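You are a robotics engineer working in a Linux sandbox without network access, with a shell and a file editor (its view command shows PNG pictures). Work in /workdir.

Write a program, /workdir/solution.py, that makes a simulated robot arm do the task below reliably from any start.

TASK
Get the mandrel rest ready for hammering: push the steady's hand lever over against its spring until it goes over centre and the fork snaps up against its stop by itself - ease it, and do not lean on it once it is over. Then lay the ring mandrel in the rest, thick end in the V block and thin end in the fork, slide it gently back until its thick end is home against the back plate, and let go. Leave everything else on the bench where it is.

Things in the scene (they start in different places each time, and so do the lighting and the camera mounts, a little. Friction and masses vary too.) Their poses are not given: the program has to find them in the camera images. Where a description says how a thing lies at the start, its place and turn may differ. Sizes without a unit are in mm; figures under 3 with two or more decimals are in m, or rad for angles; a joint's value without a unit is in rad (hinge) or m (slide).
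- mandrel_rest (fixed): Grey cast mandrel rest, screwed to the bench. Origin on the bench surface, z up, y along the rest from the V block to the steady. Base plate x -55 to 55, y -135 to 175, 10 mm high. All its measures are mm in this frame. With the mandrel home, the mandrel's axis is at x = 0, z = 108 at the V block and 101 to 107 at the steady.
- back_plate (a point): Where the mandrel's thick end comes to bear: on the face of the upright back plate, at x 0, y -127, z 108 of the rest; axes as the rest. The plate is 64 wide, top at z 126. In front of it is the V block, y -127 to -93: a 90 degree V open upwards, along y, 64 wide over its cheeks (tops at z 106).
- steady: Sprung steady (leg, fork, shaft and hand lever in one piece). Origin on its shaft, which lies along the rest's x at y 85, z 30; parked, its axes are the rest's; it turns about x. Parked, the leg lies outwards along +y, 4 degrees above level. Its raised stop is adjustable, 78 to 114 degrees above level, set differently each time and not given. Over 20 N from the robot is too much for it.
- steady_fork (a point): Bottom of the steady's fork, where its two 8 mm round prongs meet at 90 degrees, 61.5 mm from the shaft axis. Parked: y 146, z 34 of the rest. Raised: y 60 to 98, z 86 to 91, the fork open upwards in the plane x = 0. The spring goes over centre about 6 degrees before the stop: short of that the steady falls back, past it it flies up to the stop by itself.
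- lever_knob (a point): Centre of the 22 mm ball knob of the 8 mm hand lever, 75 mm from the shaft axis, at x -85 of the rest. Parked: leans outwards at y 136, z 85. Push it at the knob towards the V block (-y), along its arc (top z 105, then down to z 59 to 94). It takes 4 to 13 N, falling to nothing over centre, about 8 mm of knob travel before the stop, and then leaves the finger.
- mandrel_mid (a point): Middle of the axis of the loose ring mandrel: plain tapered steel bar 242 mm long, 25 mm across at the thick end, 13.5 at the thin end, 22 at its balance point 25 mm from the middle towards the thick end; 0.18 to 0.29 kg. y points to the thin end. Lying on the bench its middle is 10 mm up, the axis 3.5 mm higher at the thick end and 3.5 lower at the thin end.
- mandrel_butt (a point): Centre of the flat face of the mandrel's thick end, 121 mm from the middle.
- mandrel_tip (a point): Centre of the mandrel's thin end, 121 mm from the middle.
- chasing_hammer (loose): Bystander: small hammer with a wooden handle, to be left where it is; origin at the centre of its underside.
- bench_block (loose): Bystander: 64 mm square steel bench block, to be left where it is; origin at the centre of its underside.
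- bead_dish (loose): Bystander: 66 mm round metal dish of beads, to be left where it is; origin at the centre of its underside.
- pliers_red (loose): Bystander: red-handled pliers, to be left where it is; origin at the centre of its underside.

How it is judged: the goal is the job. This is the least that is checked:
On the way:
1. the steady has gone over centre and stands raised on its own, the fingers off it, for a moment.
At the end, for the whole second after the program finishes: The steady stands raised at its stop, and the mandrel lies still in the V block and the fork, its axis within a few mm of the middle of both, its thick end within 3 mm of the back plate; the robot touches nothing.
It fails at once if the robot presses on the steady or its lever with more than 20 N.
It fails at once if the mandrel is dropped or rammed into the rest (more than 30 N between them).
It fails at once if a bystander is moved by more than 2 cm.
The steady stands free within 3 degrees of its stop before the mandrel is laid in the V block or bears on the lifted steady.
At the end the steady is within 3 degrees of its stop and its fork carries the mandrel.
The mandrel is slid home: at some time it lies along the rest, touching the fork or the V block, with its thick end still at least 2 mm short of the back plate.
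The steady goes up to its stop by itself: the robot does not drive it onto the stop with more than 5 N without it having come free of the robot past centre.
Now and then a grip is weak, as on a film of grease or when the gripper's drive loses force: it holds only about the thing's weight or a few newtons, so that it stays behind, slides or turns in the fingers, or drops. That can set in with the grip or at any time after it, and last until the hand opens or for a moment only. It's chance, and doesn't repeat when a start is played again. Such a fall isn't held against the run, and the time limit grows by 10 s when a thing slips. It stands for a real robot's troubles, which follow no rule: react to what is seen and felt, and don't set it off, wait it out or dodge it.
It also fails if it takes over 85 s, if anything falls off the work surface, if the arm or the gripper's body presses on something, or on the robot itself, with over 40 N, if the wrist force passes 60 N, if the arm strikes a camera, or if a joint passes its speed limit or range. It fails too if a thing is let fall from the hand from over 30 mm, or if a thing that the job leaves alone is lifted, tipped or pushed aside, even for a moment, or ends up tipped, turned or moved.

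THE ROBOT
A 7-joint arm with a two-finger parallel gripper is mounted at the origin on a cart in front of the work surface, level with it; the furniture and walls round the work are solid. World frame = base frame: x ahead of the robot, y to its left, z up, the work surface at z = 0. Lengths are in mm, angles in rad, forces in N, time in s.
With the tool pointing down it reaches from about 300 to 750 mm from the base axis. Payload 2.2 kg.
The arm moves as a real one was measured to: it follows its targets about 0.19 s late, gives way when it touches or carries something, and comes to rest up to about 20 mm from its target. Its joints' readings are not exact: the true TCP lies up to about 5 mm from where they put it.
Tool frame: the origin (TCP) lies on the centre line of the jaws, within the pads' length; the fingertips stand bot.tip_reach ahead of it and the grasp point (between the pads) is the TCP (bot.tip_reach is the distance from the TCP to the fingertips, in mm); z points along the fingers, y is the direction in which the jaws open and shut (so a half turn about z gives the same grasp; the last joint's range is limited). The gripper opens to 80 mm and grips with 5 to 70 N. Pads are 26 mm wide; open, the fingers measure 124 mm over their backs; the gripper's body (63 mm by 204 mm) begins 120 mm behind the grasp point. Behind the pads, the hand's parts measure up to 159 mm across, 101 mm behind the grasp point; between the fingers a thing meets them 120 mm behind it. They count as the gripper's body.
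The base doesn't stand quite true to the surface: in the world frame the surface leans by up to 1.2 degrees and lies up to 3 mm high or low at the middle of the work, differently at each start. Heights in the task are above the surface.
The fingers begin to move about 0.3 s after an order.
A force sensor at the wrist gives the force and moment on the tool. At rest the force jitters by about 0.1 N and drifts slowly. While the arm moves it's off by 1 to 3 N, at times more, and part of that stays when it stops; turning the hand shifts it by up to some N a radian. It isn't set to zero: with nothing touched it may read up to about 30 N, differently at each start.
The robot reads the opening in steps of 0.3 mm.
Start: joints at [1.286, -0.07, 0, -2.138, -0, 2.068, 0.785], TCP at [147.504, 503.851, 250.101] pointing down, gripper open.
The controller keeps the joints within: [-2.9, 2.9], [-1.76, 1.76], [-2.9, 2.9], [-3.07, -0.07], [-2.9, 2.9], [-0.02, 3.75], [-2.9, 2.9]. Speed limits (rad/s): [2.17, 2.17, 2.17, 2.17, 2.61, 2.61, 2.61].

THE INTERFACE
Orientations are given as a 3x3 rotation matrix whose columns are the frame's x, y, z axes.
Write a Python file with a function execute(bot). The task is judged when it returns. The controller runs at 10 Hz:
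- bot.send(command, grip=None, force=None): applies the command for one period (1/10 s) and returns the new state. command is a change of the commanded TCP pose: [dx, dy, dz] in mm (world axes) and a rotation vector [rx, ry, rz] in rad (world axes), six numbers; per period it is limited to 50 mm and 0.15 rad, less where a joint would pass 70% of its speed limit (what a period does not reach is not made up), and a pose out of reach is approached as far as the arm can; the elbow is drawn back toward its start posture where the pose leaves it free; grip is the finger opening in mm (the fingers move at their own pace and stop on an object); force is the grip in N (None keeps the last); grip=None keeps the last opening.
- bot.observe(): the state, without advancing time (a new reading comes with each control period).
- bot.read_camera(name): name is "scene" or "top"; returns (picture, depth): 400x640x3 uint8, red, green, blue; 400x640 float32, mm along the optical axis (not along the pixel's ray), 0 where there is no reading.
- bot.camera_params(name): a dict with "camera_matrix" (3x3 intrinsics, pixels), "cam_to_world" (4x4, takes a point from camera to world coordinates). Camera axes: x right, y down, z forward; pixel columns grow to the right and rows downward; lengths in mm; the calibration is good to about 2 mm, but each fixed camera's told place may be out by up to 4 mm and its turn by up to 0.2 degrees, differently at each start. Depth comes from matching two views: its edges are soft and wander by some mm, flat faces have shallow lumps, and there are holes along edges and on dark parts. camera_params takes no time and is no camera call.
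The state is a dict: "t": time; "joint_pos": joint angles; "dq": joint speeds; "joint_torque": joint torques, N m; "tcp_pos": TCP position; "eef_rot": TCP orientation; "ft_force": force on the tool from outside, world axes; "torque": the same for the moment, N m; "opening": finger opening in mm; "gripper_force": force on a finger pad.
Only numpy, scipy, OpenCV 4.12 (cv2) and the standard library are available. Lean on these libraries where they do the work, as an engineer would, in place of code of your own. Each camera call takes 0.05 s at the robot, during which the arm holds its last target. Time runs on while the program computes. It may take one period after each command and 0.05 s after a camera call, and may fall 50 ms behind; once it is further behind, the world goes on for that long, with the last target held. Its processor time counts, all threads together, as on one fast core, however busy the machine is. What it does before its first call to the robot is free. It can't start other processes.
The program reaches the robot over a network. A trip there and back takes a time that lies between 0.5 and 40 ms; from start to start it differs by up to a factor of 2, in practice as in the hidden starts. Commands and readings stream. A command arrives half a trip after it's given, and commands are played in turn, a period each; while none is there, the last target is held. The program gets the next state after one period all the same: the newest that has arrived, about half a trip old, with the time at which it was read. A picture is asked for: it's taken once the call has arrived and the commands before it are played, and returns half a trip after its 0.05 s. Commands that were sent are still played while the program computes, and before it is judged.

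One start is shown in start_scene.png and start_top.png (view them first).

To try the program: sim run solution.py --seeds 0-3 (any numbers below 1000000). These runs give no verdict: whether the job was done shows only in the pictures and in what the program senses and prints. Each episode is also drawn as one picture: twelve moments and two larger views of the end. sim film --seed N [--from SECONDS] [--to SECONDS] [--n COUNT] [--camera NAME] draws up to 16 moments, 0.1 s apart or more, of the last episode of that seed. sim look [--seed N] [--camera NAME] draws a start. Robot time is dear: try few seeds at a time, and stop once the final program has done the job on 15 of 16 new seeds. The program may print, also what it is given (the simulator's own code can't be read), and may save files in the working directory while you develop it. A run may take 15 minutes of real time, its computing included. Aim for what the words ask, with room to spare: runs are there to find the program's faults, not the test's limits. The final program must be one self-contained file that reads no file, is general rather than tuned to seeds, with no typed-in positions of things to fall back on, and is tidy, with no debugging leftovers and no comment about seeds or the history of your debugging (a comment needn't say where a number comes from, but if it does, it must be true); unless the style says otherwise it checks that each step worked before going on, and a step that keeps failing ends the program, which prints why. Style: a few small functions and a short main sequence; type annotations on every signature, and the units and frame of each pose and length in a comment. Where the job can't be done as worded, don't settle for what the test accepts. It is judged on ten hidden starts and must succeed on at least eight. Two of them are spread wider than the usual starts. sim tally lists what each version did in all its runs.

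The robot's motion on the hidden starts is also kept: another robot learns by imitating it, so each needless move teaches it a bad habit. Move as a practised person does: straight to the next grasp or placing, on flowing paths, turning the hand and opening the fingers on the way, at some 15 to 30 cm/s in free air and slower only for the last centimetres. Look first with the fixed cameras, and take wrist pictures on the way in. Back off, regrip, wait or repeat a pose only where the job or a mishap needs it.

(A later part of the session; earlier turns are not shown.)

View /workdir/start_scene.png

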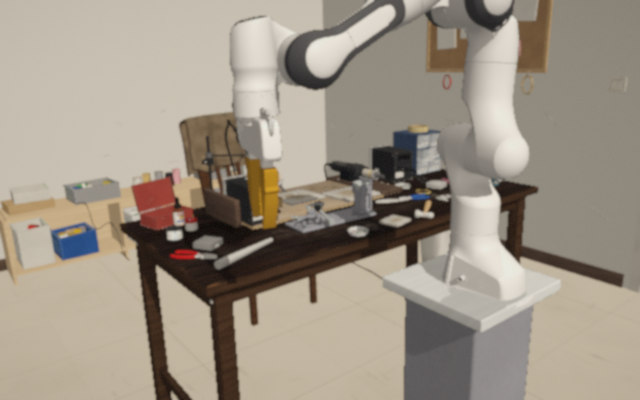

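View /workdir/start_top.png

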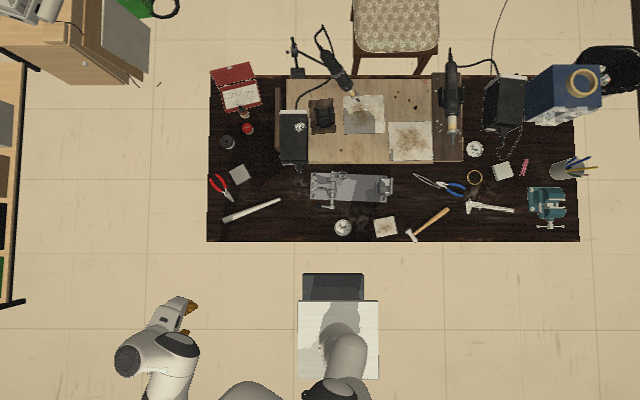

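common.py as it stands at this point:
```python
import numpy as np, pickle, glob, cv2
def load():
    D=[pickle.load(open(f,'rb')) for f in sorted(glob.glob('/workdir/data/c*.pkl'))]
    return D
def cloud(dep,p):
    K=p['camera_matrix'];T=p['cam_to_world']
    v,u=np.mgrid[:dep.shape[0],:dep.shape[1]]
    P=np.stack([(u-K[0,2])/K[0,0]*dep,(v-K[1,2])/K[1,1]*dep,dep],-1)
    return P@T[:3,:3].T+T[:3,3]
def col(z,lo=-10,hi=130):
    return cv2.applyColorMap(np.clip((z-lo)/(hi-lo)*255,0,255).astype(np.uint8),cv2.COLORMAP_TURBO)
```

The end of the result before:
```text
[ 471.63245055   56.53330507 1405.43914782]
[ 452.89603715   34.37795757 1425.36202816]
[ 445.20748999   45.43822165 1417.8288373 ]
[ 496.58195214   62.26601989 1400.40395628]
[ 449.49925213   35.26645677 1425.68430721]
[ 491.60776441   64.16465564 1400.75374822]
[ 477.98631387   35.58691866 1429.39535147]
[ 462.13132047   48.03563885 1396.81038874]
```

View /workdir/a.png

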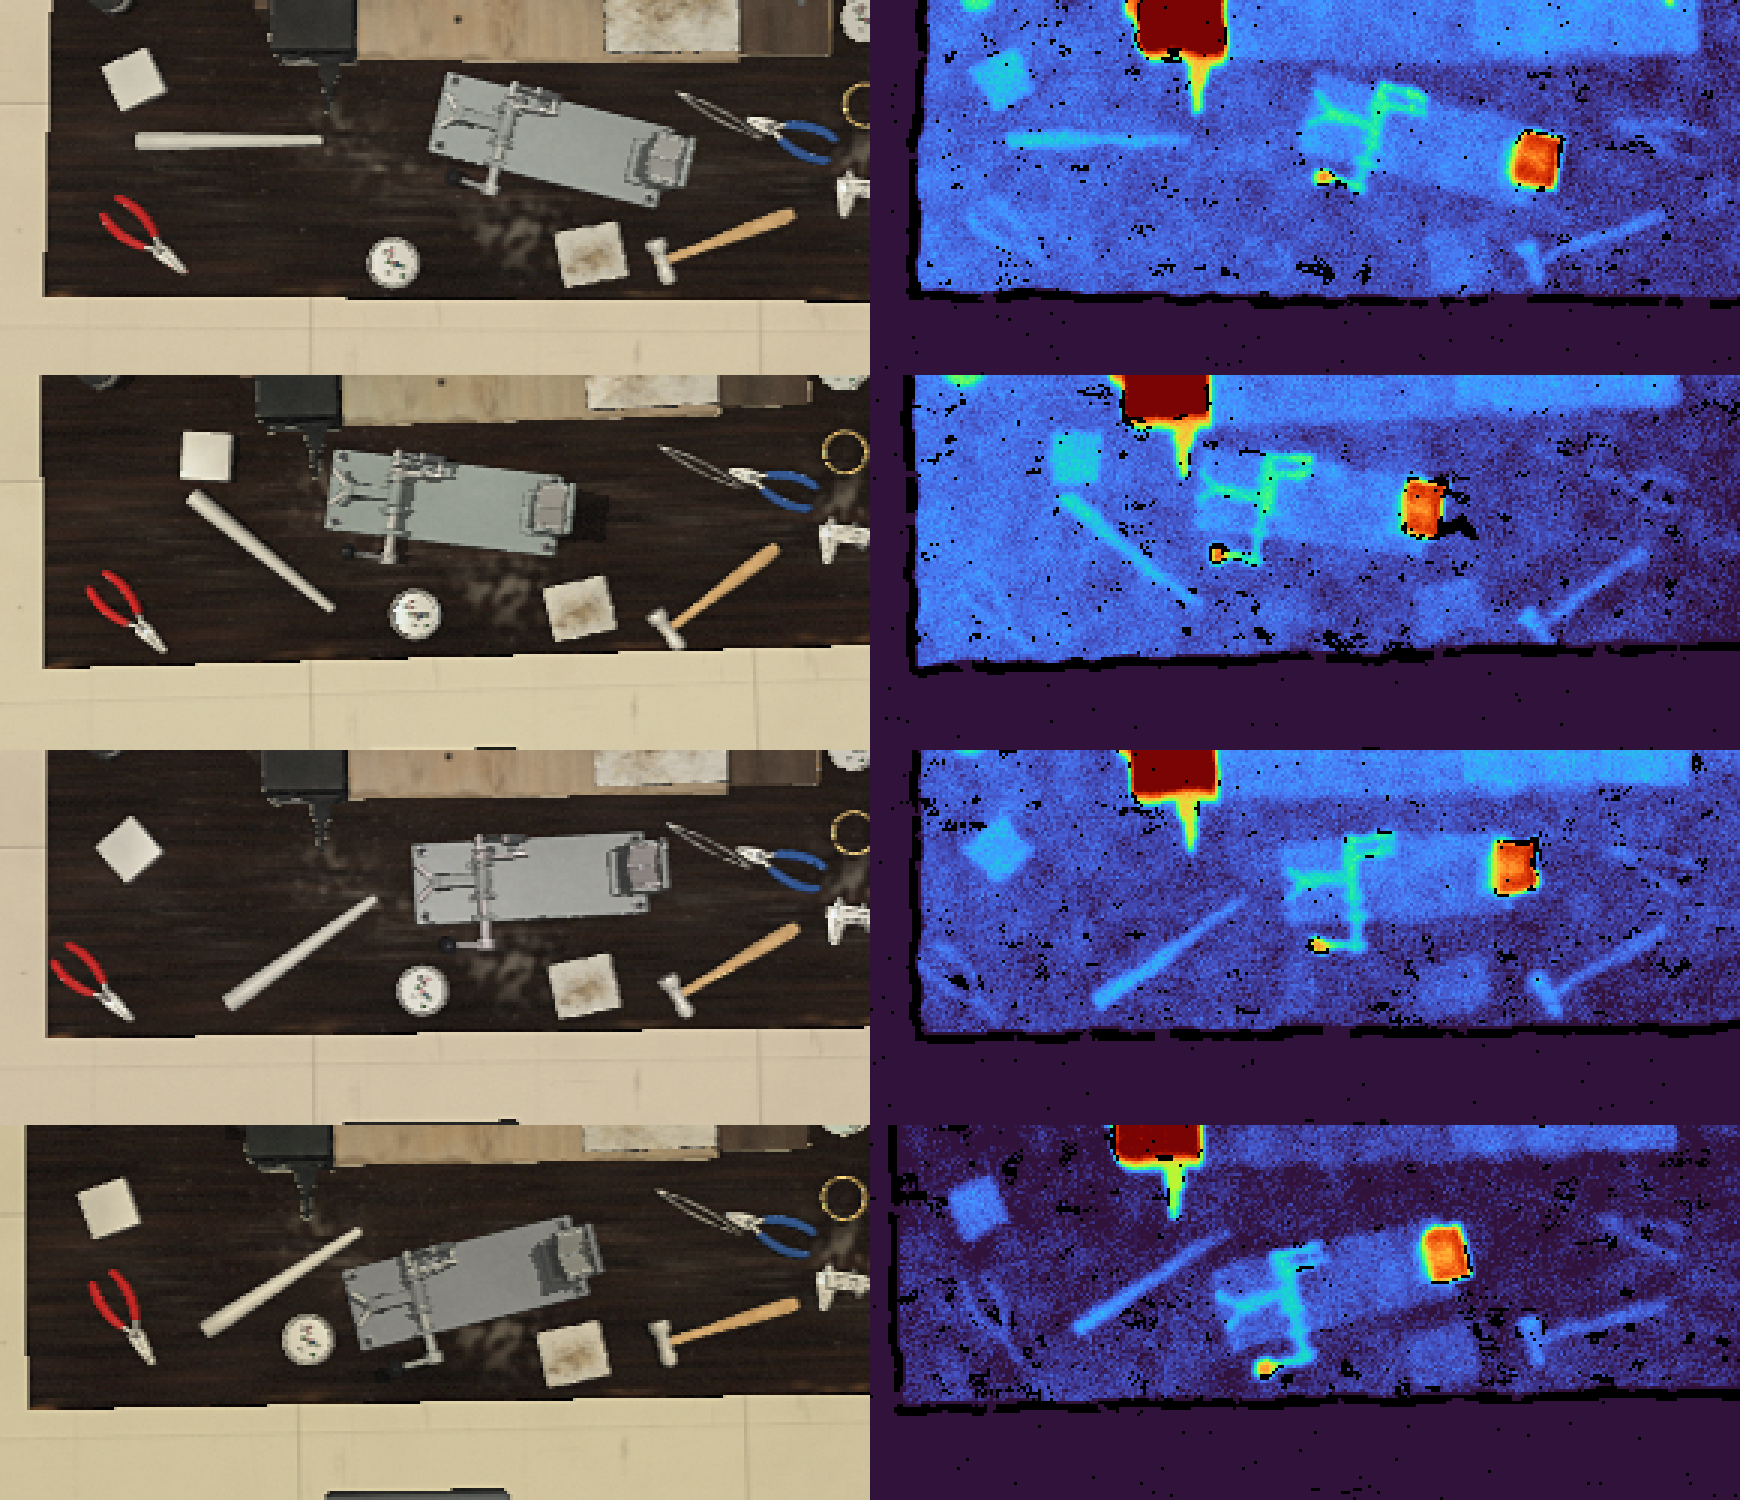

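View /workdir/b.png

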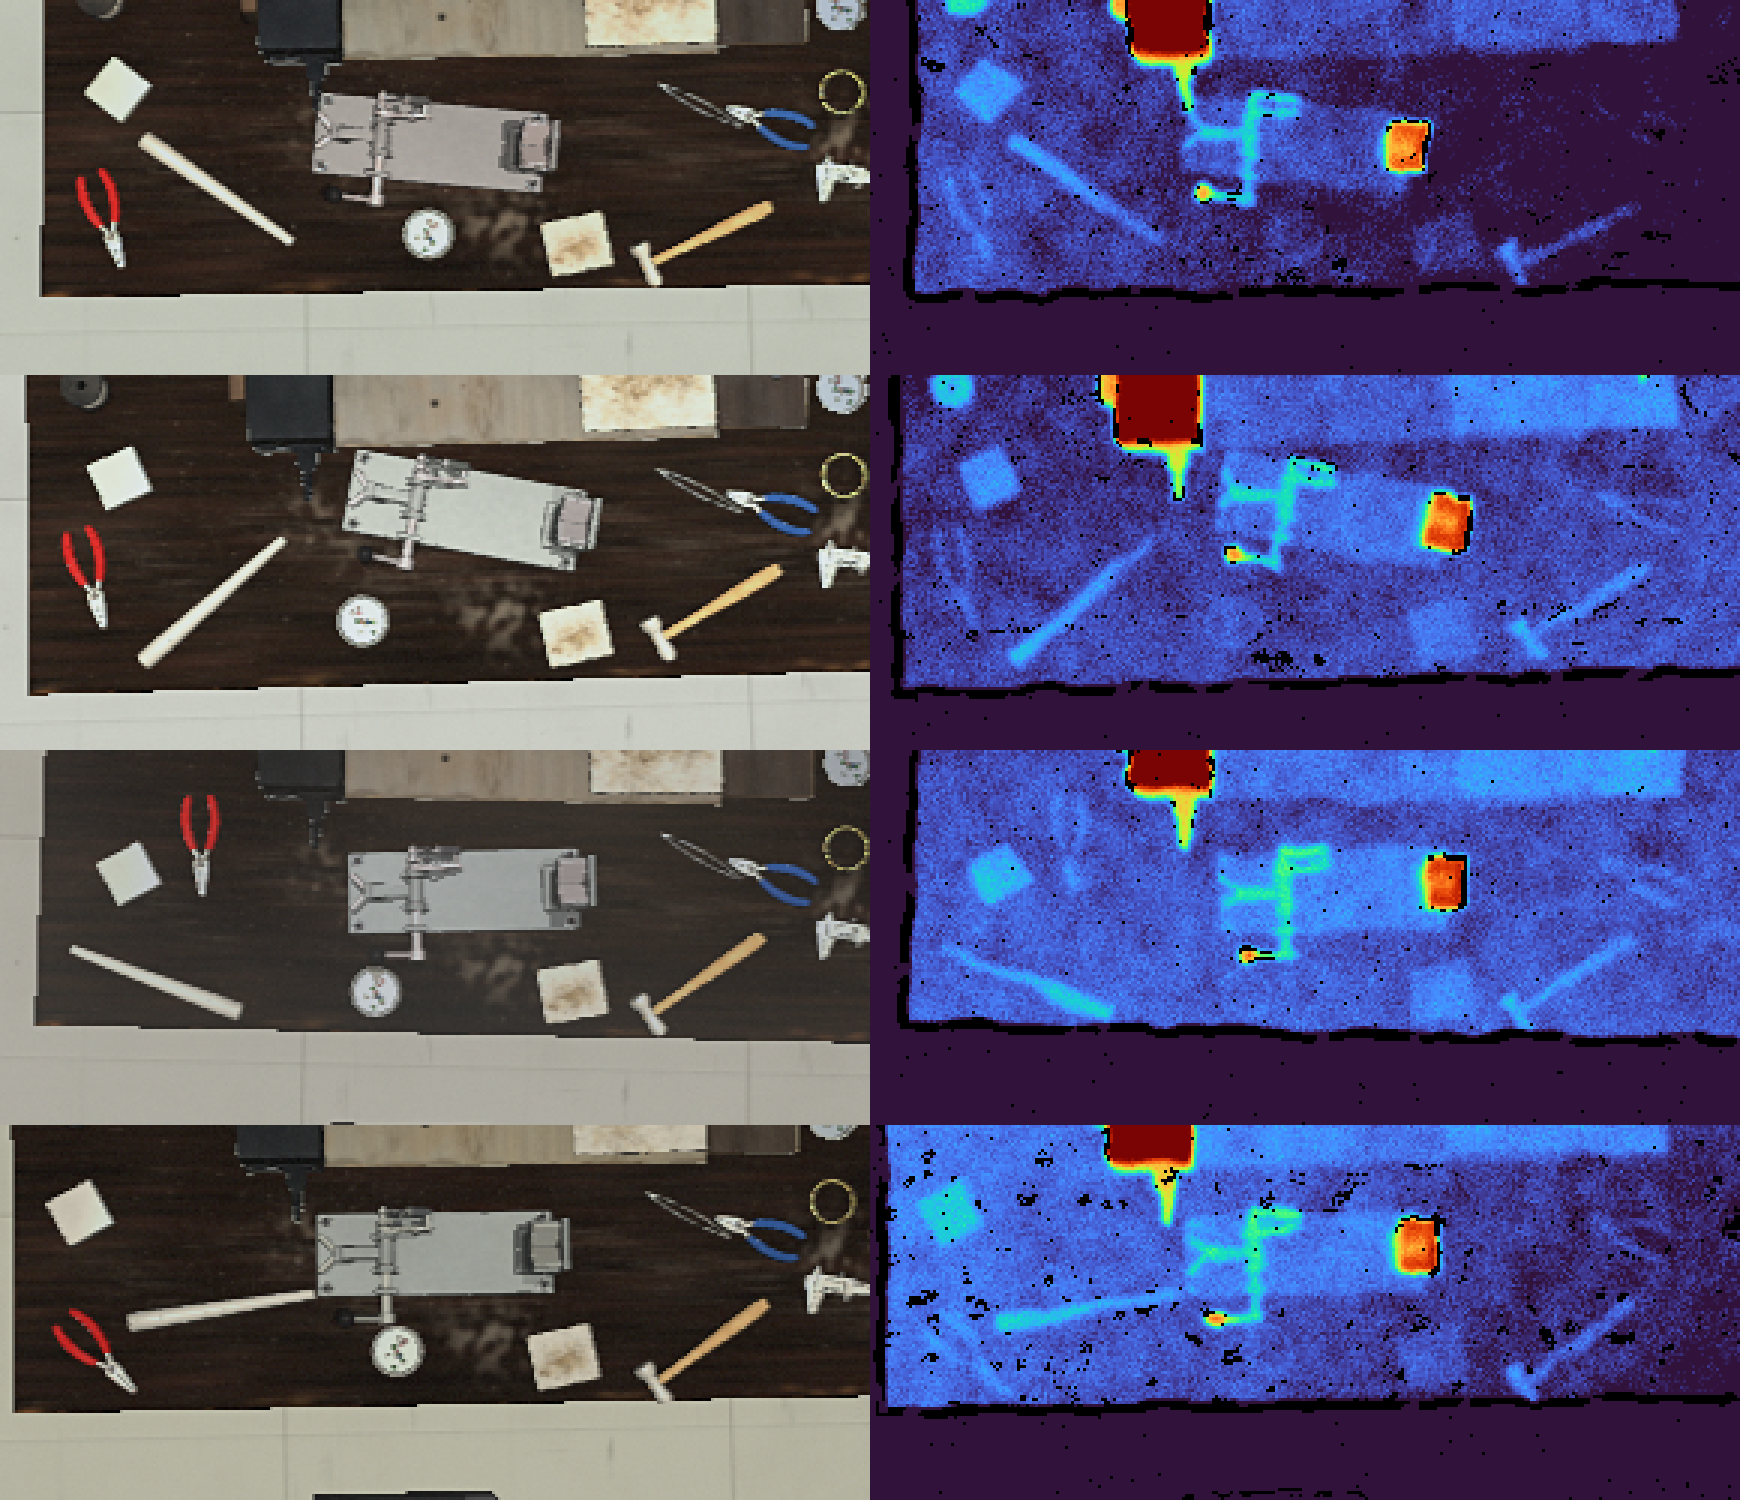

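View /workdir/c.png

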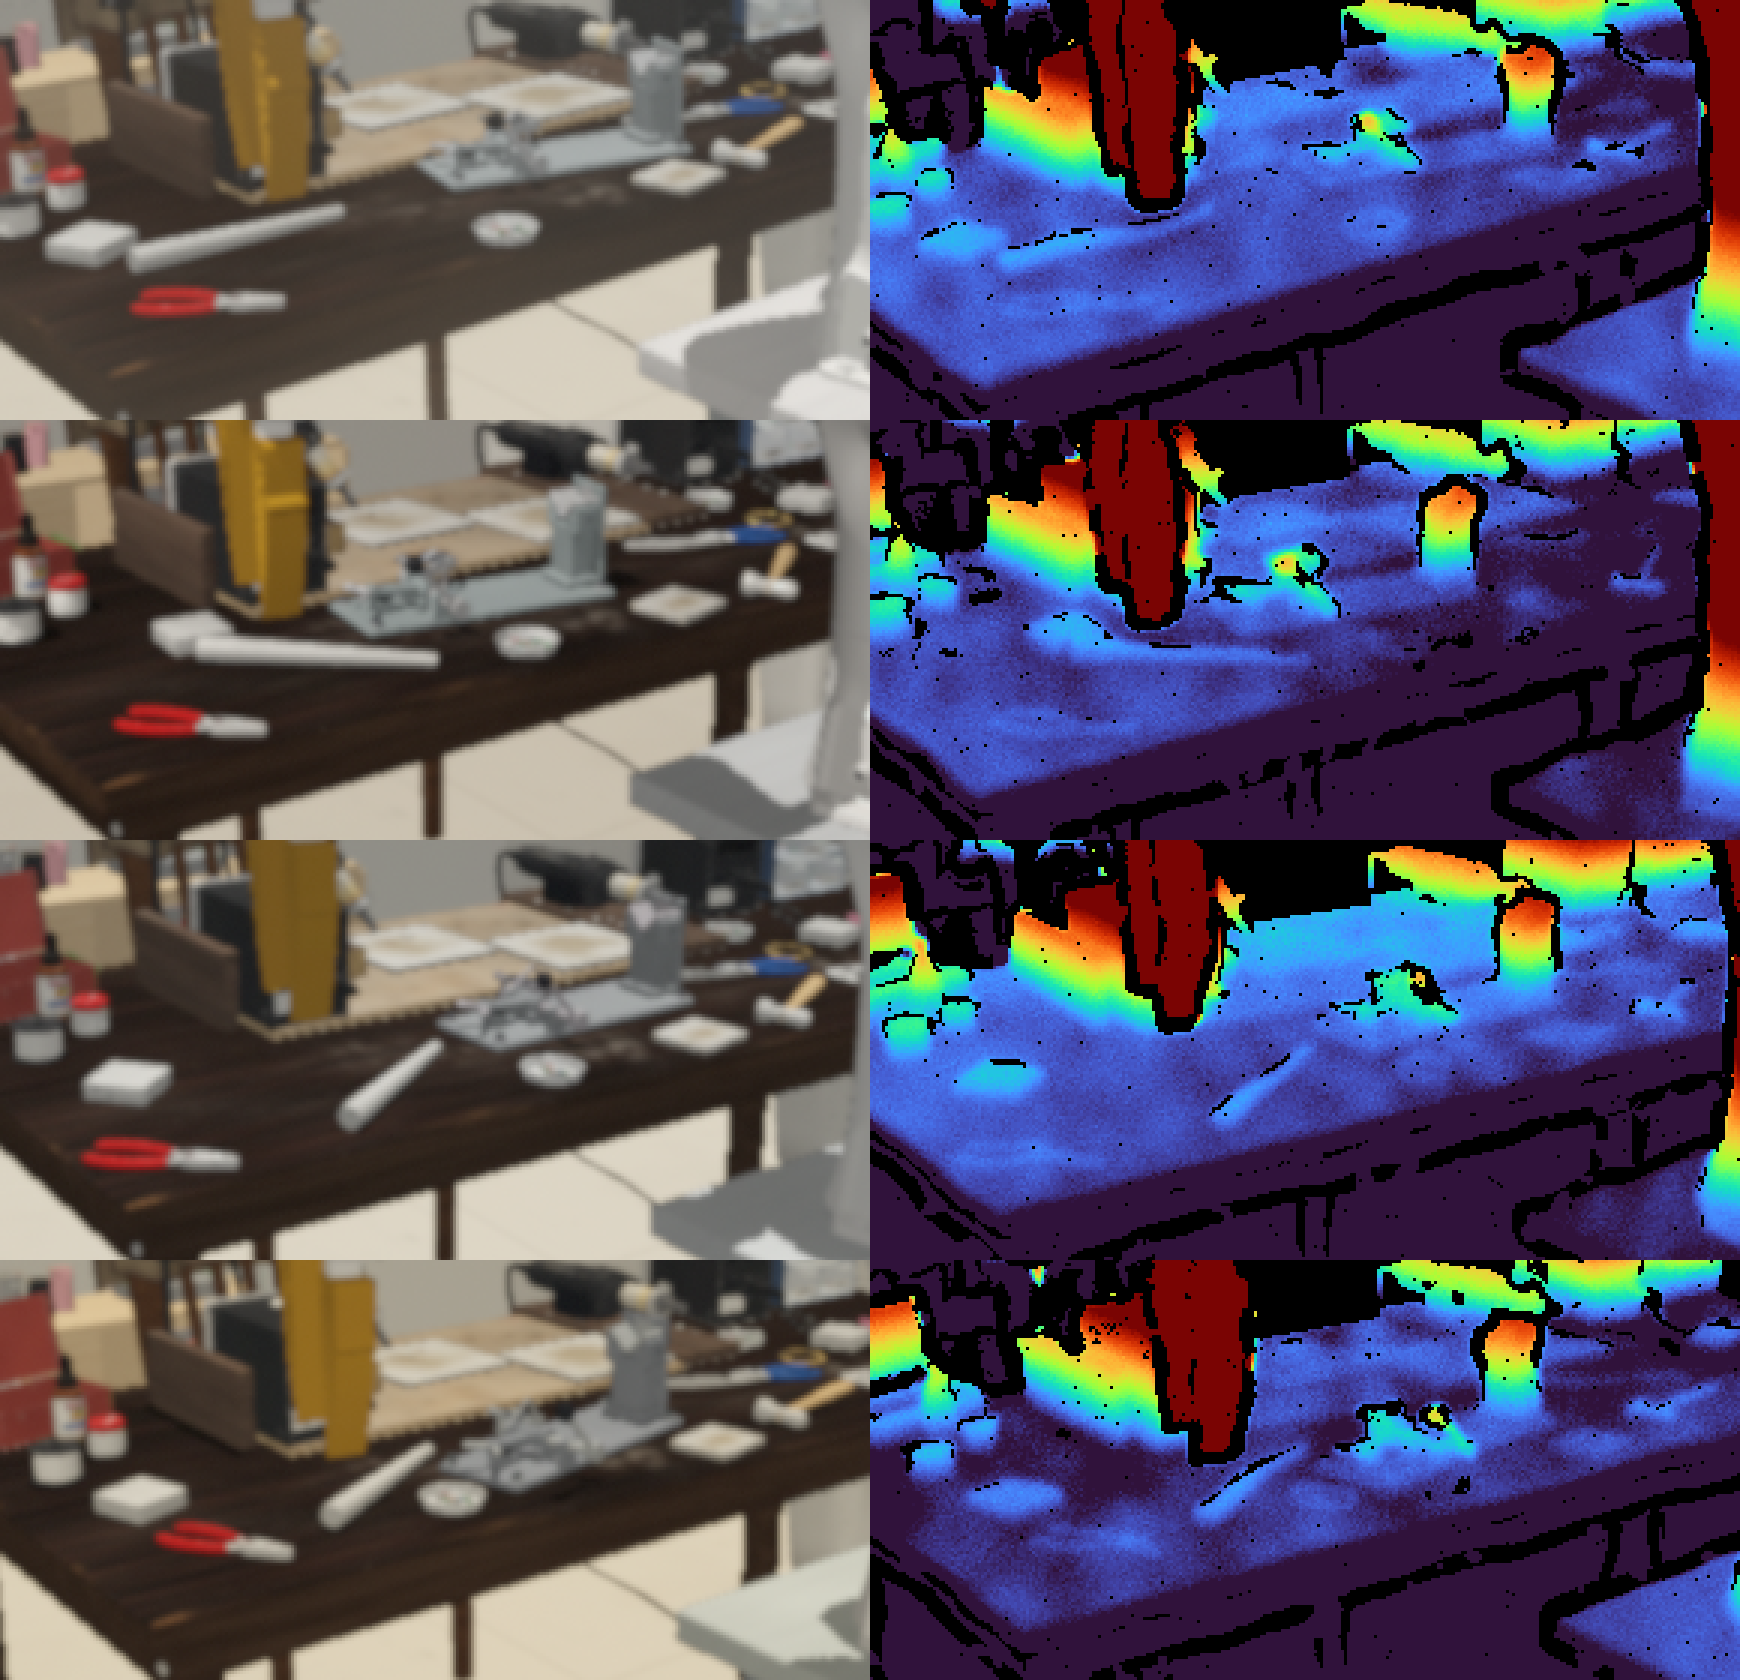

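```bash
cd /workdir; cat > v2.py <<'E'
from common import *
D=load()
def plane(P):
    m=np.abs(P[:,2])<25
    for th in (12,8,5,4,4):
        A=np.c_[P[m,0]-500,P[m,1]-200,np.ones(m.sum())]
        c=np.linalg.lstsq(A,P[m,2],rcond=None)[0]
        r=P[:,2]-np.c_[P[:,0]-500,P[:,1]-200,np.ones(len(P))]@c
        m=np.abs(r)<th
    return c,r[m].std()
for d in D:
    out=[]
    for c in('top','scene'):
        ds=np.array([a[1] for a in d[c]]); ims=np.array([a[0] for a in d[c]]).astype(float)
        ok=(ds>0).all(0)
        for dep in (ds[0],ds[3],ds.mean(0)):
            P=cloud(dep,d[c+'_p'])
            m=ok&(P[...,0]>360)&(P[...,0]<620)&(P[...,1]>-400)&(P[...,1]<520)&(ims[0].mean(-1)<75)
            cc,s=plane(P[m]); out.append('%5.2f %5.2f %5.1f s%.1f|'%(np.degrees(cc[0]),np.degrees(cc[1]),cc[2],s))
    print(*out, ims.std(0).mean())
d=D[0]
P=cloud(np.median([a[1] for a in d['top']],0),d['top_p'])
H=np.full((300,400),-20.)
i=((1100-P[...,0])/4).astype(int);j=((800-P[...,1])/4).astype(int)
m=(i>=0)&(i<300)&(j>=0)&(j<400)&(P[...,2]<900)
np.maximum.at(H,(i[m],j[m]),P[...,2][m])
im=cv2.resize(col(H,-10,390),None,fx=3,fy=3,interpolation=0)
for x in range(0,1100,100): cv2.putText(im,str(x),(0,int((1100-x)*.75)),0,.4,(255,255,255))
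for y in range(-700,800,100): cv2.putText(im,str(y),(int((800-y)*.75),10),0,.4,(255,255,255))
cv2.imwrite('a.png',im)
cv2.imwrite('b.png',cv2.resize(d['scene'][0][0][80:250,200:330,::-1],None,fx=5,fy=5,interpolation=cv2.INTER_CUBIC))
E
python3 v2.py; sim look --seed 100 --camera foo; sim look --seed 100; ls pics
```

View /workdir/a.png

```text
-0.06  0.63   5.3 s2.1|  0.15  0.62   5.4 s2.1|  0.15  0.63   5.4 s1.7|  0.26  0.61   1.4 s2.0|  0.38  0.73   1.2 s2.1|  0.45  0.74   1.3 s1.9| 0.5768536305641989
 0.39  0.91   5.9 s2.1|  0.32  0.93   6.0 s2.1|  0.33  0.90   5.7 s1.8|  0.44  0.96  -3.2 s2.1|  0.63  0.98  -4.1 s2.0|  0.38  1.06  -3.7 s1.9| 0.6335108597884082
 0.74  0.25  -0.8 s2.1|  1.02  0.22  -1.0 s2.2|  0.90  0.25  -0.9 s1.7|  1.19  0.26   0.2 s1.9|  1.21  0.19   0.1 s1.9|  1.30  0.19   0.5 s1.8| 0.6479732179943776
-1.23  0.16  -5.3 s2.1| -0.81  0.15  -5.5 s2.1| -1.00  0.15  -5.5 s1.8| -0.36  0.15  -4.8 s2.1| -0.42  0.25  -4.8 s2.0| -0.53  0.12  -5.2 s1.9| 0.6197784073907043
-0.29  0.97  -3.8 s2.1| -0.02  0.97  -3.9 s2.1| -0.20  1.01  -3.9 s1.8|  0.32  1.14   0.7 s1.9| -0.01  1.01   0.8 s2.0|  0.03  1.07   0.9 s1.8| 0.6946200089742642
-0.92 -0.19  -0.8 s2.1| -0.88 -0.18  -0.8 s2.1| -0.73 -0.19  -0.9 s1.7|  0.13 -0.15   0.7 s2.0|  0.07 -0.09   1.0 s2.0|  0.05 -0.15   1.0 s1.8| 0.6006306902759516
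-0.96  0.13   4.8 s2.1| -0.75  0.08   4.6 s2.1| -0.89  0.11   4.6 s1.8| -0.63  0.27   4.9 s2.0| -0.37  0.27   5.5 s2.0| -0.69  0.26   5.1 s1.8| 0.5804849804734907
 0.85  1.00   4.5 s2.1|  1.02  1.03   4.3 s2.1|  0.97  1.02   4.2 s1.7|  0.96  1.05   0.8 s1.9|  0.90  1.01   0.7 s2.0|  0.78  1.06   1.1 s1.8| 0.6575118050698938
picture: /workdir/pics/look_2.png
look_2.png
refused: cameras: scene, top
```

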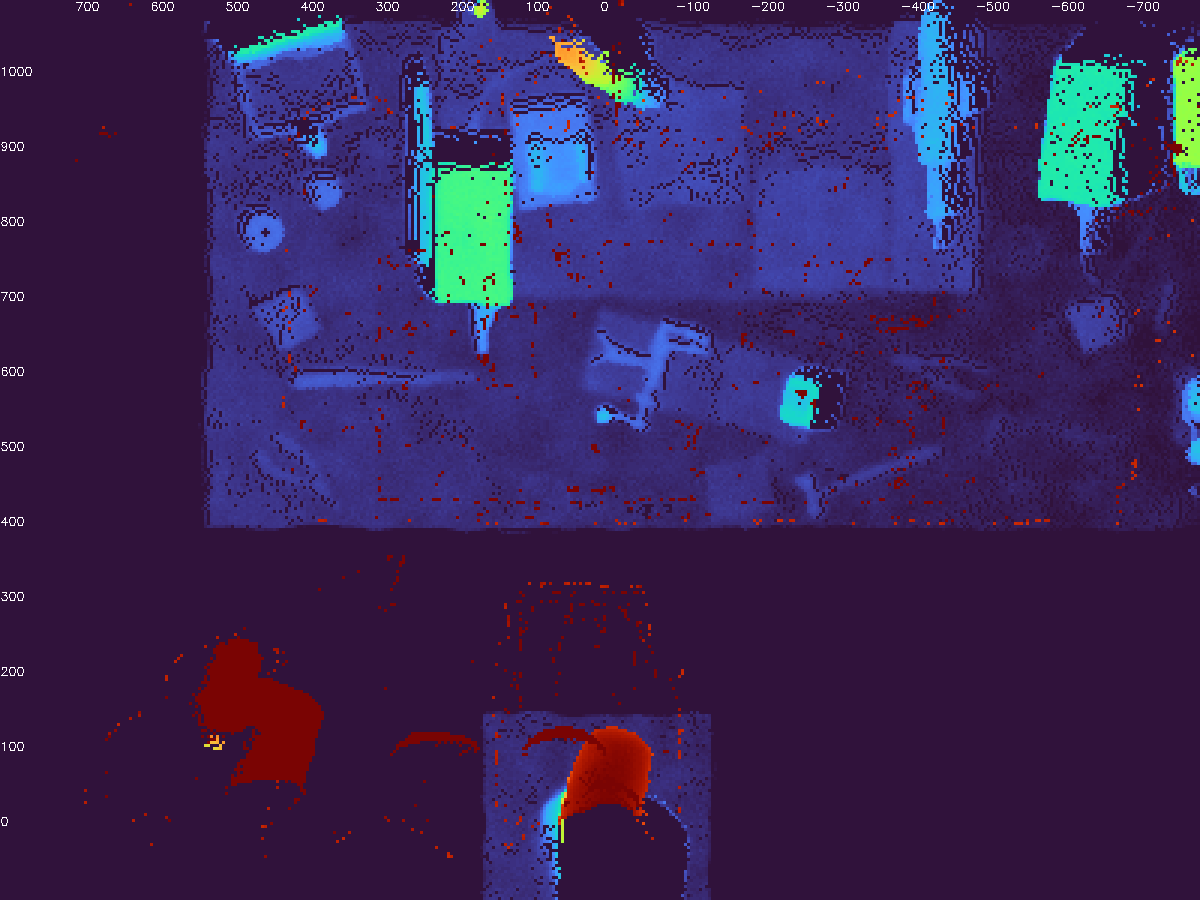

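```bash
cd /workdir; cat > p_head.py <<'E'
"""Raise the mandrel rest's steady, then lay the ring mandrel in the rest and slide it home.

Units: mm, rad, N, s. Poses are in the world (robot base) frame unless a comment names
another. Rest frame: origin on the bench, z up, y from the V block to the steady.
"""
from collections import deque
from dataclasses import dataclass
from typing import Any, Callable, Optional

import cv2
import numpy as np
from scipy import ndimage
from scipy.interpolate import CubicSpline
from scipy.optimize import least_squares
from scipy.spatial.transform import Rotation

Vec = np.ndarray
UP = np.array([0.0, 0.0, 1.0])

# The rest; mm, rest frame.
PLATE_X, PLATE_Y, PLATE_Z = 55.0, (-135.0, 175.0), 10.0
BACK_PLATE_Y, AXIS_Z = -127.0, 108.0
SHAFT_Y, SHAFT_Z = 85.0, 30.0
KNOB_X, KNOB_ARM, KNOB_RADIUS = -85.0, 75.0, 11.0
LEVER_PARKED = np.radians(47.0)  # lever angles are about the shaft, from +y towards +z

# The mandrel; mm along its axis from the middle, positive towards the thin end.
HALF_LENGTH, BALANCE = 121.0, -25.0

# Region searched for things: the arm's reach ahead of the cart; mm, world x and y.
REGION = np.array([[250.0, -620.0], [850.0, 700.0]])
CELL = 4.0  # mm, pitch of the maps of that region


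class Failure(Exception):
    """A step did not work and cannot be made to."""


@dataclass
class Pose:
    """A frame: origin p in mm and axes R (columns), both in the world frame."""
    p: Vec
    R: Vec

    def world(self, local: Any) -> Vec:
        return np.asarray(local, float) @ self.R.T + self.p

    def local(self, world: Vec) -> Vec:
        return (world - self.p) @ self.R


def turn(rotvec: Any) -> Vec:
    return Rotation.from_rotvec(rotvec).as_matrix()


def unit(v: Vec) -> Vec:
    return v / np.linalg.norm(v)


def frame(y_axis: Vec, up: Vec) -> Vec:
    """Axes with y along y_axis and z as near to up as that allows."""
    x = unit(np.cross(y_axis, up))
    return np.column_stack([x, unit(y_axis), np.cross(x, unit(y_axis))])


def radius(s: Any) -> Any:
    """The mandrel's radius, mm, at s mm along its axis."""
    return np.interp(s, [-HALF_LENGTH, BALANCE, HALF_LENGTH], [12.5, 11.0, 6.75])

E
cat > p_see.py <<'E'

# ---------------------------------------------------------------- seeing

class View:
    """One picture from a fixed camera, with its depth readings as world points (mm)."""

    def __init__(self, bot: Any, name: str) -> None:
        picture, depth = bot.read_camera(name)
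        params = bot.camera_params(name)
        self.K, T = params["camera_matrix"], params["cam_to_world"]
        self.camera = Pose(T[:3, 3], T[:3, :3])
        self.picture = picture
        self.grey = cv2.cvtColor(picture, cv2.COLOR_RGB2GRAY).astype(np.float32)
        v, u = np.nonzero((depth > 0) & (depth < 2200))
        rays = np.column_stack([(u - self.K[0, 2]) / self.K[0, 0],
                                (v - self.K[1, 2]) / self.K[1, 1], np.ones(len(u))])
        points = self.camera.world(rays * depth[v, u, None])
        keep = (points[:, 2] > -40) & (points[:, :2] > REGION[0]).all(1) & (points[:, :2] < REGION[1]).all(1)
        self.points, self.colours = points[keep], picture[v[keep], u[keep]]

    def brightness(self, points: Vec) -> Vec:
        """Grey level of the picture at world points (..., 3)."""
        c = self.camera.local(points) @ self.K.T
        return ndimage.map_coordinates(self.grey, [c[..., 1] / c[..., 2], c[..., 0] / c[..., 2]],
                                       order=1, mode="nearest")

    def edges(self, points: Vec, outward: Vec, reach: float) -> tuple[Vec, Vec]:
        """How far (mm) along outward from each point the picture darkens most, and by how much."""
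        steps = np.arange(-reach, reach + 0.1, 0.5)
        profile = self.brightness(points[:, None] + steps[:, None] * outward[..., None, :])
        fall = -ndimage.gaussian_filter1d(profile, 3.0, axis=1, order=1, mode="nearest")
        return steps[fall.argmax(1)], fall.max(1)


def find_bench(view: View) -> Pose:
    """The bench surface: a frame on it, above the world origin, with z along its normal."""
    points = view.points[np.abs(view.points[:, 2]) < 25][::3]
    if len(points) < 1000:
        raise Failure("the bench is not in view")
    design = np.column_stack([points[:, :2], np.ones(len(points))])
    inlier = np.ones(len(points), bool)
    for below, above in ((20, 4), (12, 3), (8, 3), (6, 3), (5, 3), (4, 3.5), (4, 4)):
        plane = np.linalg.lstsq(design[inlier], points[inlier, 2], rcond=None)[0]
        height = points[:, 2] - design @ plane
        inlier = (height > -below) & (height < above)
    normal = unit(np.array([-plane[0], -plane[1], 1.0]))
    return Pose(plane[2] * UP, frame(np.array([0.0, 1.0, plane[1]]), normal))


def plan_map(local: Vec, values: Vec) -> Vec:
    """Values at bench-frame points as a map over REGION; gaps take their nearest reading."""
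    shape = tuple(((REGION[1] - REGION[0]) / CELL).astype(int) + 1)
    cell = np.clip(np.rint((local[:, :2] - REGION[0]) / CELL).astype(int), 0, np.array(shape) - 1)
    grid = np.full(shape, np.nan, np.float32)
    order = np.argsort(local[:, 2])
    grid[cell[order, 0], cell[order, 1]] = values[order]
    gap, nearest = ndimage.distance_transform_edt(np.isnan(grid), return_indices=True)
    return np.where(gap <= 3, grid[tuple(nearest)], 0).astype(np.float32)


def map_at(grid: Vec, xy: Vec) -> Vec:
    """A map's values at bench-frame places (..., 2), mm."""
    return ndimage.map_coordinates(grid, np.moveaxis((xy - REGION[0]) / CELL, -1, 0), order=1)


def on_bench(bench: Pose, x: float, y: float, yaw: float, z: float = 0.0) -> Pose:
    """The world pose of a frame given in the bench frame."""
    return Pose(bench.world([x, y, z]), bench.R @ turn(yaw * UP))


def match_rest(heights: Vec) -> Vec:
    """The rest's rough (x, y, yaw) in the bench frame, from the height map."""
    block_y = -114.0
    model = np.array(  # heights seen from above; mm, rest frame
        [(x, y, 108) for x in (-22, 0, 22) for y in (-122, -104)]
        + [(x, y, 5) for x in (-50, 50) for y in (-115, -90)]
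        + [(x, y, PLATE_Z) for x in (-30, 0, 30) for y in (-60, -30, 0, 30)]
        + [(x, SHAFT_Y, 37) for x in range(-80, 50, 10)]
        + [(0, y, 35) for y in range(100, 150, 10)] + [(KNOB_X, 136, 90)] * 3, float)
    count, _, stats, centres = cv2.connectedComponentsWithStats((np.abs(heights - 112) < 25).astype(np.uint8))
    blocks = [REGION[0] + CELL * centres[i, ::-1] for i in range(1, count)
              if 1200 < stats[i, cv2.CC_STAT_AREA] * CELL ** 2 < 7000]
    yaws = np.radians(np.arange(-180, 180, 1.5))
    turns = Rotation.from_rotvec(yaws[:, None] * UP).as_matrix()[:, :2, :2]
    best, least = None, 14.0
    for block in blocks:
        for shift in (-6, 0, 6):
            origins = block - turns @ [0, block_y + shift]
            seen = map_at(heights, origins[:, None] + model[:, :2] @ turns.transpose(0, 2, 1))
            misfit = np.minimum(np.abs(seen - model[:, 2]), 30).mean(1)
            if misfit.min() < least:
                best, least = np.append(origins[misfit.argmin()], yaws[misfit.argmin()]), misfit.min()
    if best is None:
        raise Failure("the mandrel rest was not found")
    return best


def find_rest(view: View, bench: Pose, heights: Vec) -> Pose:
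    """The rest's pose: matched by height, then fitted to the outline of its base plate."""
    outline = np.array(  # x, y and outward direction; rest frame
        [(s * PLATE_X, y, s, 0) for s in (-1, 1) for y in [*range(-90, 25, 5), *range(105, 170, 5)]]
        + [(x, PLATE_Y[1], 0, 1) for x in range(-48, 50, 4)], float)
    rim = np.column_stack([outline[:, :2], np.full(len(outline), PLATE_Z)])
    outward = np.column_stack([outline[:, 2:], np.zeros(len(outline))])
    guess = match_rest(heights)
    for reach in (14.0, 6.0):
        rest = on_bench(bench, *guess)
        offset, _ = view.edges(rest.world(rim), outward @ rest.R.T, reach)
        seen = rest.world(rim + offset[:, None] * outward)
        fit = least_squares(lambda q: ((on_bench(bench, *q).local(seen) - rim) * outward).sum(1),
                            guess, loss="soft_l1", x_scale=[1, 1, 0.01], max_nfev=15)
        guess = fit.x
    if np.median(np.abs(fit.fun)) > 2.5:
        raise Failure("the outline of the rest's base plate does not fit")
    return on_bench(bench, *guess)

E
cat > t1.py <<'E'
from common import *
import time
exec(open('p_head.py').read()+open('p_see.py').read())
class B:
    def __init__(s,d,k=0):s.d=d;s.k=k
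    def read_camera(s,n):return s.d[n][s.k]
    def camera_params(s,n):return s.d[n+'_p']
if __name__=='__main__':
  acc=[];ims=[]
  for d in load():
   for k in (0,3):
    t=time.process_time()
    v=View(B(d,k),'top');t1=time.process_time();b=find_bench(v);L=b.local(v.points);H=plan_map(L,L[:,2]);t2=time.process_time()
    m=match_rest(H);r=find_rest(v,b,H);t3=time.process_time()
    print(m.round(2),r.p.round(1),np.degrees(np.arctan2(r.R[1,0],r.R[0,0])).round(2),np.degrees(b.R[:2,2]).round(2),'%.3f %.3f %.3f'%(t1-t,t2-t1,t3-t2))
    X,Y=np.meshgrid(np.arange(-120,120.),np.arange(-180,220.),indexing='ij')
    W=r.world(np.stack([X,Y,X*0],-1))
    acc.append(map_at(H,b.local(W)[...,:2]));ims.append(v.brightness(W+10*UP))
  A=np.median(acc,0)
  im=np.vstack([col(A,0,130),cv2.cvtColor(np.mean(ims,0).astype(np.uint8),8)])
  im=cv2.resize(im,None,fx=3,fy=3)
  for y in (-135,-127,-93,85,136,175): cv2.line(im,((y+180)*3,0),((y+180)*3,1440),(255,255,255))
  for x in (-85,-55,0,55,155,185,240,295): cv2.line(im,(0,(x+120)*3),(1200,(x+120)*3),(255,255,255))
  cv2.imwrite('a.png',im)
E
python3 t1.py
```

View /workdir/a.png

```text
[ 5.9381e+02 -1.5434e+02 -2.4000e-01] [ 5.929e+02 -1.566e+02 -2.000e-01] -13.99 [ 0.05 -0.61] 0.247 0.078 0.141
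[ 5.9430e+02 -1.5437e+02 -2.4000e-01] [ 5.928e+02 -1.567e+02 -1.000e-01] -13.99 [ 0.03 -0.61] 0.201 0.078 0.130
[ 5.9397e+02 -2.8040e+01 -1.3000e-01] [592.5 -32.1   1. ] -8.6 [-0.25 -0.86] 0.172 0.066 0.129
[ 5.9247e+02 -2.7370e+01 -1.3000e-01] [592.5 -32.    0.9] -8.61 [-0.31 -0.86] 0.177 0.066 0.143
[ 5.9240e+02 -1.4092e+02  5.0000e-02] [ 590.7 -144.    -1.9] 2.35 [-1.2  -0.18] 0.197 0.065 0.127
[ 5.9154e+02 -1.4223e+02  5.0000e-02] [ 590.8 -144.    -1.7] 2.37 [-1.27 -0.13] 0.203 0.078 0.127
[ 5.4733e+02 -6.6850e+01  2.1000e-01] [543.6 -65.3  -8.3] 12.81 [ 0.77 -0.04] 0.209 0.078 0.131
[ 5.4714e+02 -6.2720e+01  2.1000e-01] [543.6 -65.3  -8.3] 12.81 [ 0.88 -0.06] 0.211 0.079 0.131
[ 5.8404e+02 -1.7380e+01 -1.0000e-01] [581.8 -15.6  -9.4] -6.34 [ 0.01 -0.97] 0.180 0.079 0.129
[ 5.8396e+02 -1.7120e+01 -1.3000e-01] [581.8 -15.5  -9.3] -6.32 [-0.06 -0.98] 0.151 0.079 0.146
[ 6.0401e+02 -6.7400e+01 -2.1000e-01] [602.8 -68.2  -2.7] -12.23 [0.74 0.23] 0.191 0.080 0.141
[ 6.0598e+02 -6.7300e+01 -2.1000e-01] [602.8 -68.2  -2.5] -12.22 [0.66 0.26] 0.179 0.079 0.130
[ 5.8265e+02 -6.3390e+01  5.0000e-02] [579.4 -64.4   1.5] 2.44 [ 0.68 -0.1 ] 0.191 0.048 0.095
[ 5.8361e+02 -6.3570e+01  5.0000e-02] [579.4 -64.4   1.7] 2.42 [ 0.67 -0.1 ] 0.172 0.048 0.096
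[588.8  -40.49   0.  ] [586.4 -44.   -0. ] 0.16 [-0.87 -0.96] 0.173 0.048 0.082
[588.82 -37.07   0.  ] [ 5.864e+02 -4.390e+01 -2.000e-01] 0.18 [-0.87 -0.97] 0.208 0.048 0.099
```

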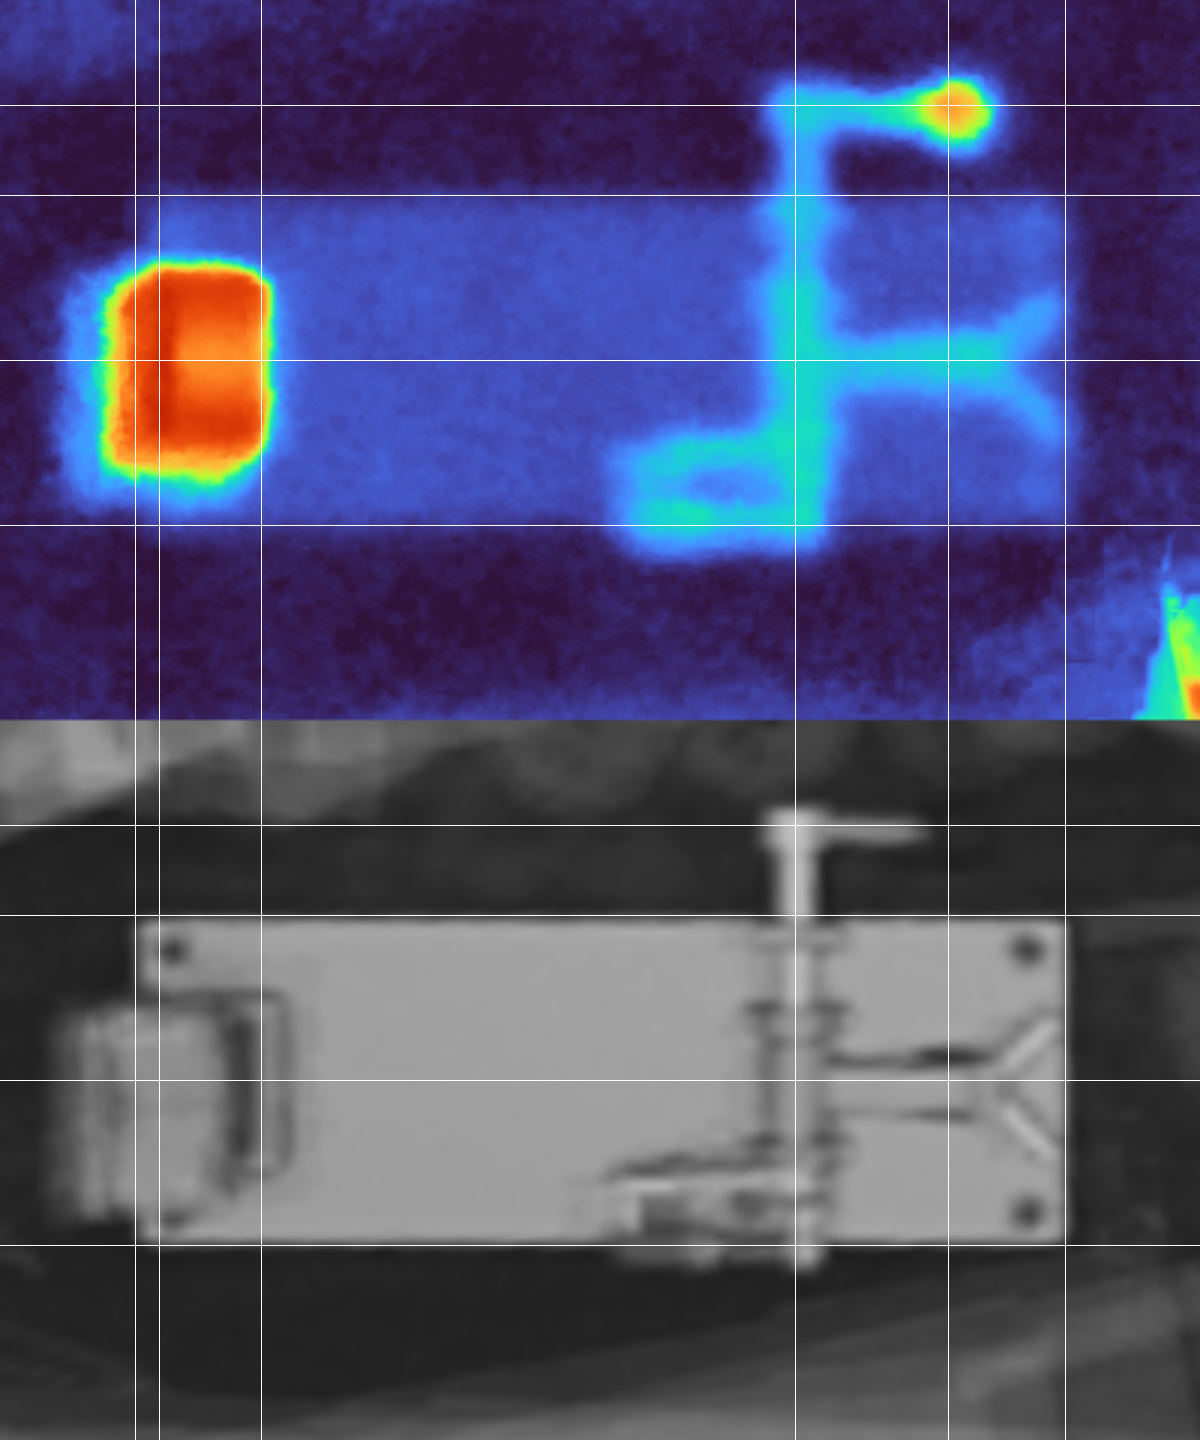

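```bash
cd /workdir; cat > p_man.py <<'E'

def match_mandrel(heights: Vec, tint: Vec) -> list[tuple[Vec, float]]:
    """Likely (middle, heading) of the mandrel in the bench frame: long, colourless ridges."""
    side = int(np.hypot(*heights.shape)) + 2
    length, flank = int(2 * HALF_LENGTH / CELL) - 3, int(20 / CELL)
    maps = np.dstack([cv2.GaussianBlur(heights, (0, 0), 0.7), cv2.blur(tint, (3, 3))])
    found = []
    for angle in range(0, 180, 4):
        warp = cv2.getRotationMatrix2D((heights.shape[1] / 2, heights.shape[0] / 2), angle, 1)
        warp[:, 2] += (side - np.array(heights.shape[::-1])) / 2
        height, colour = cv2.split(cv2.warpAffine(maps, warp, (side, side)))
        ridge = height - np.maximum(np.roll(height, flank, 0), np.roll(height, -flank, 0))
        score = cv2.blur(np.clip(ridge, -4, 12) * (colour < 0.3), (length, 1))
        _, best, _, at = cv2.minMaxLoc(score)
        back = cv2.invertAffineTransform(warp)
        found.append((best, REGION[0] + CELL * (back @ [*at, 1])[::-1], np.arctan2(back[0, 0], back[1, 0])))
    return [(middle, heading) for best, middle, heading in sorted(found, key=lambda f: -f[0])[:6] if best > 5]


def fit_mandrel(view: View, bench: Pose, heights: Vec, middle: Vec, heading: float) -> Optional[Pose]:
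    """Fit the mandrel to its outline near a guess. Its frame: origin at the middle, y to the thin end."""
    s = np.arange(-100.0, 101.0, 5.0)
    pose = on_bench(bench, *middle, heading - np.pi / 2, 10.0)
    for reach in (10.0, 6.0, 4.0):
        axis, across = pose.world(np.outer(s, [0, 1, 0])), pose.R[:, 0]
        left, _ = view.edges(axis - 9.5 * across, -across, reach + 2)
        right, _ = view.edges(axis + 9.5 * across, across, reach + 2)
        slope, offset = robust_line(s, (right - left) / 2)
        pose = Pose(pose.p + offset * across, pose.R @ turn(-np.arctan(slope) * UP))
        widening, width = robust_line(s, 19.0 + left + right)
        along = pose.R[:, 1]
        ends, sharp = view.edges(pose.world([[0, -HALF_LENGTH, 0], [0, HALF_LENGTH, 0]]),
                                 np.array([-along, along]), 2.5 * reach)
        trust = sharp ** 2 + 1e-6
        pose.p = pose.p + along * (ends * [-1, 1]) @ trust / trust.sum() if False else pose.p + along * ((ends * [-1, 1]) @ trust / trust.sum())
    top = map_at(heights, bench.local(pose.world(np.outer(s, [0, 1, 0])))[:, :2])
    print(np.round([widening, width, *ends, *sharp, *robust_line(s, top)], 3))
    if widening > 0:
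        pose.R = pose.R @ turn(np.pi * UP)
    return pose


def robust_line(x: Vec, y: Vec) -> Vec:
    """Slope and offset of a line through (x, y), ignoring outliers."""
    return np.array(stats.siegelslopes(y, x))

E
cat > t2.py <<'E'
from t1 import *
from scipy import stats as stats
exec(open('p_man.py').read())
for d in load():
    v=View(B(d,0),'top');b=find_bench(v);L=b.local(v.points);H=plan_map(L,L[:,2])
    t=time.process_time()
    c=v.colours.astype(np.float32); T=plan_map(L,1-c.min(1)/(c.max(1)+1))
    c=match_mandrel(H,T);t1=time.process_time()
    p=fit_mandrel(v,b,H,*c[0])
    print([(m.round(),round(np.degrees(h))) for m,h in c],p.p.round(1),p.R[:,1].round(3),t1-t,time.process_time()-t1)
    print('  tint',map_at(T,b.local(p.world(np.outer(np.arange(-100,101,25),[0,1,0])))[:,:2]).round(2))
E
OMP_NUM_THREADS=1 OPENBLAS_NUM_THREADS=1 python3 t2.py
```

```text
[ 0.053 18.243  3.     1.    10.981 15.898  0.052 19.699]
[(array([598., 292.]), 90), (array([596., 300.]), -86), (array([595., 290.]), 86), (array([623., -77.]), -14), (array([592., 377.]), -82), (array([617., -74.]), -18)] [594.7 288.5  14.5] [ 0.006 -1.    -0.011] 0.32728030100000005 0.010648729999999995
  tint [0.12 0.12 0.12 0.12 0.12 0.11 0.12 0.12 0.12]
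[ 0.054 18.077  2.5    1.    11.212 15.351  0.058 20.034]
[(array([538., 234.]), 50), (array([537., 237.]), 46), (array([541., 241.]), 54), (array([531., 236.]), 42), (array([544.,  67.]), -14), (array([593.,  57.]), -10)] [536.2 234.3  14.7] [-0.65  -0.759 -0.014] 0.3297816309999999 0.01008602000000014
  tint [0.14 0.13 0.14 0.13 0.14 0.13 0.14 0.15 0.14]
[-0.05  18.25   1.5    1.5   11.415 11.262 -0.087 20.069]
[(array([492., 189.]), -54), (array([496., 188.]), -58), (array([481., 204.]), -50), (array([834., -44.]), 90), (array([464., 238.]), -62), (array([842., -24.]), 86)] [496.3 182.8   7.2] [ 0.575 -0.818  0.009] 0.3143610299999997 0.009684660000000012
  tint [0.1  0.1  0.11 0.1  0.11 0.1  0.11 0.11 0.11]
[-0.056 18.389  1.5    1.5   12.834 12.545 -0.074 20.071]
[(array([541., 207.]), -58), (array([540., 204.]), -54), (array([525., 234.]), -62), (array([491.,   9.]), 10), (array([843., -16.]), 86), (array([492.,   9.]), 14)] [546.7 196.4   1.8] [ 0.53  -0.848 -0.008] 0.2701492889999999 0.007710170000000183
  tint [0.17 0.17 0.17 0.17 0.18 0.18 0.17 0.18 0.19]
[ 0.05  18.25   2.5    2.5   12.87  13.321  0.066 18.888]
[(array([528., 299.]), 54), (array([527., 300.]), 58), (array([522., 289.]), 50), (array([589.,  72.]), -6), (array([536.,  79.]), -10), (array([527.,  77.]), -2)] [525.8 292.3   5.8] [-0.583 -0.812 -0.014] 0.2920550399999997 0.0072226200000002905
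  tint [0.08 0.07 0.08 0.08 0.07 0.07 0.09 0.06 0.07]
[-0.051 18.571  1.5    3.    15.974 11.307 -0.063 20.389]
[(array([494., 288.]), -50), (array([472., 318.]), -46), (array([502., 285.]), -54), (array([840.,   8.]), 86), (array([443., 363.]), -58), (array([553., 232.]), -42)] [498.1 286.3   7.3] [ 0.637 -0.771 -0.005] 0.2922925399999996 0.007832980000000322
  tint [0.06 0.04 0.04 0.04 0.03 0.04 0.08 0.05 0.05]
[-0.053 17.528  0.5    0.5    9.042 10.485 -0.068 19.165]
[(array([447., 355.]), 70), (array([443., 350.]), 74), (array([450., 370.]), 66), (array([834., -36.]), 90), (array([539.,  20.]), 2), (array([839., -16.]), 86)] [449.2 365.2  13.9] [ 0.327  0.945 -0.002] 0.29480163300000006 0.007871968999999979
  tint [0.08 0.07 0.05 0.04 0.04 0.05 0.06 0.07 0.07]
[-0.051 17.801  1.     1.     9.028  9.29  -0.058 18.21 ]
[(array([518., 269.]), -82), (array([516., 257.]), -78), (array([504., 334.]), -74), (array([519., 250.]), -86), (array([550.,  48.]), -2), (array([516., 142.]), 82)] [518.7 257.1  14. ] [ 0.141 -0.99  -0.014] 0.29952308200000033 0.007054161000000114
  tint [0.12 0.09 0.1  0.09 0.09 0.11 0.11 0.12 0.12]
```

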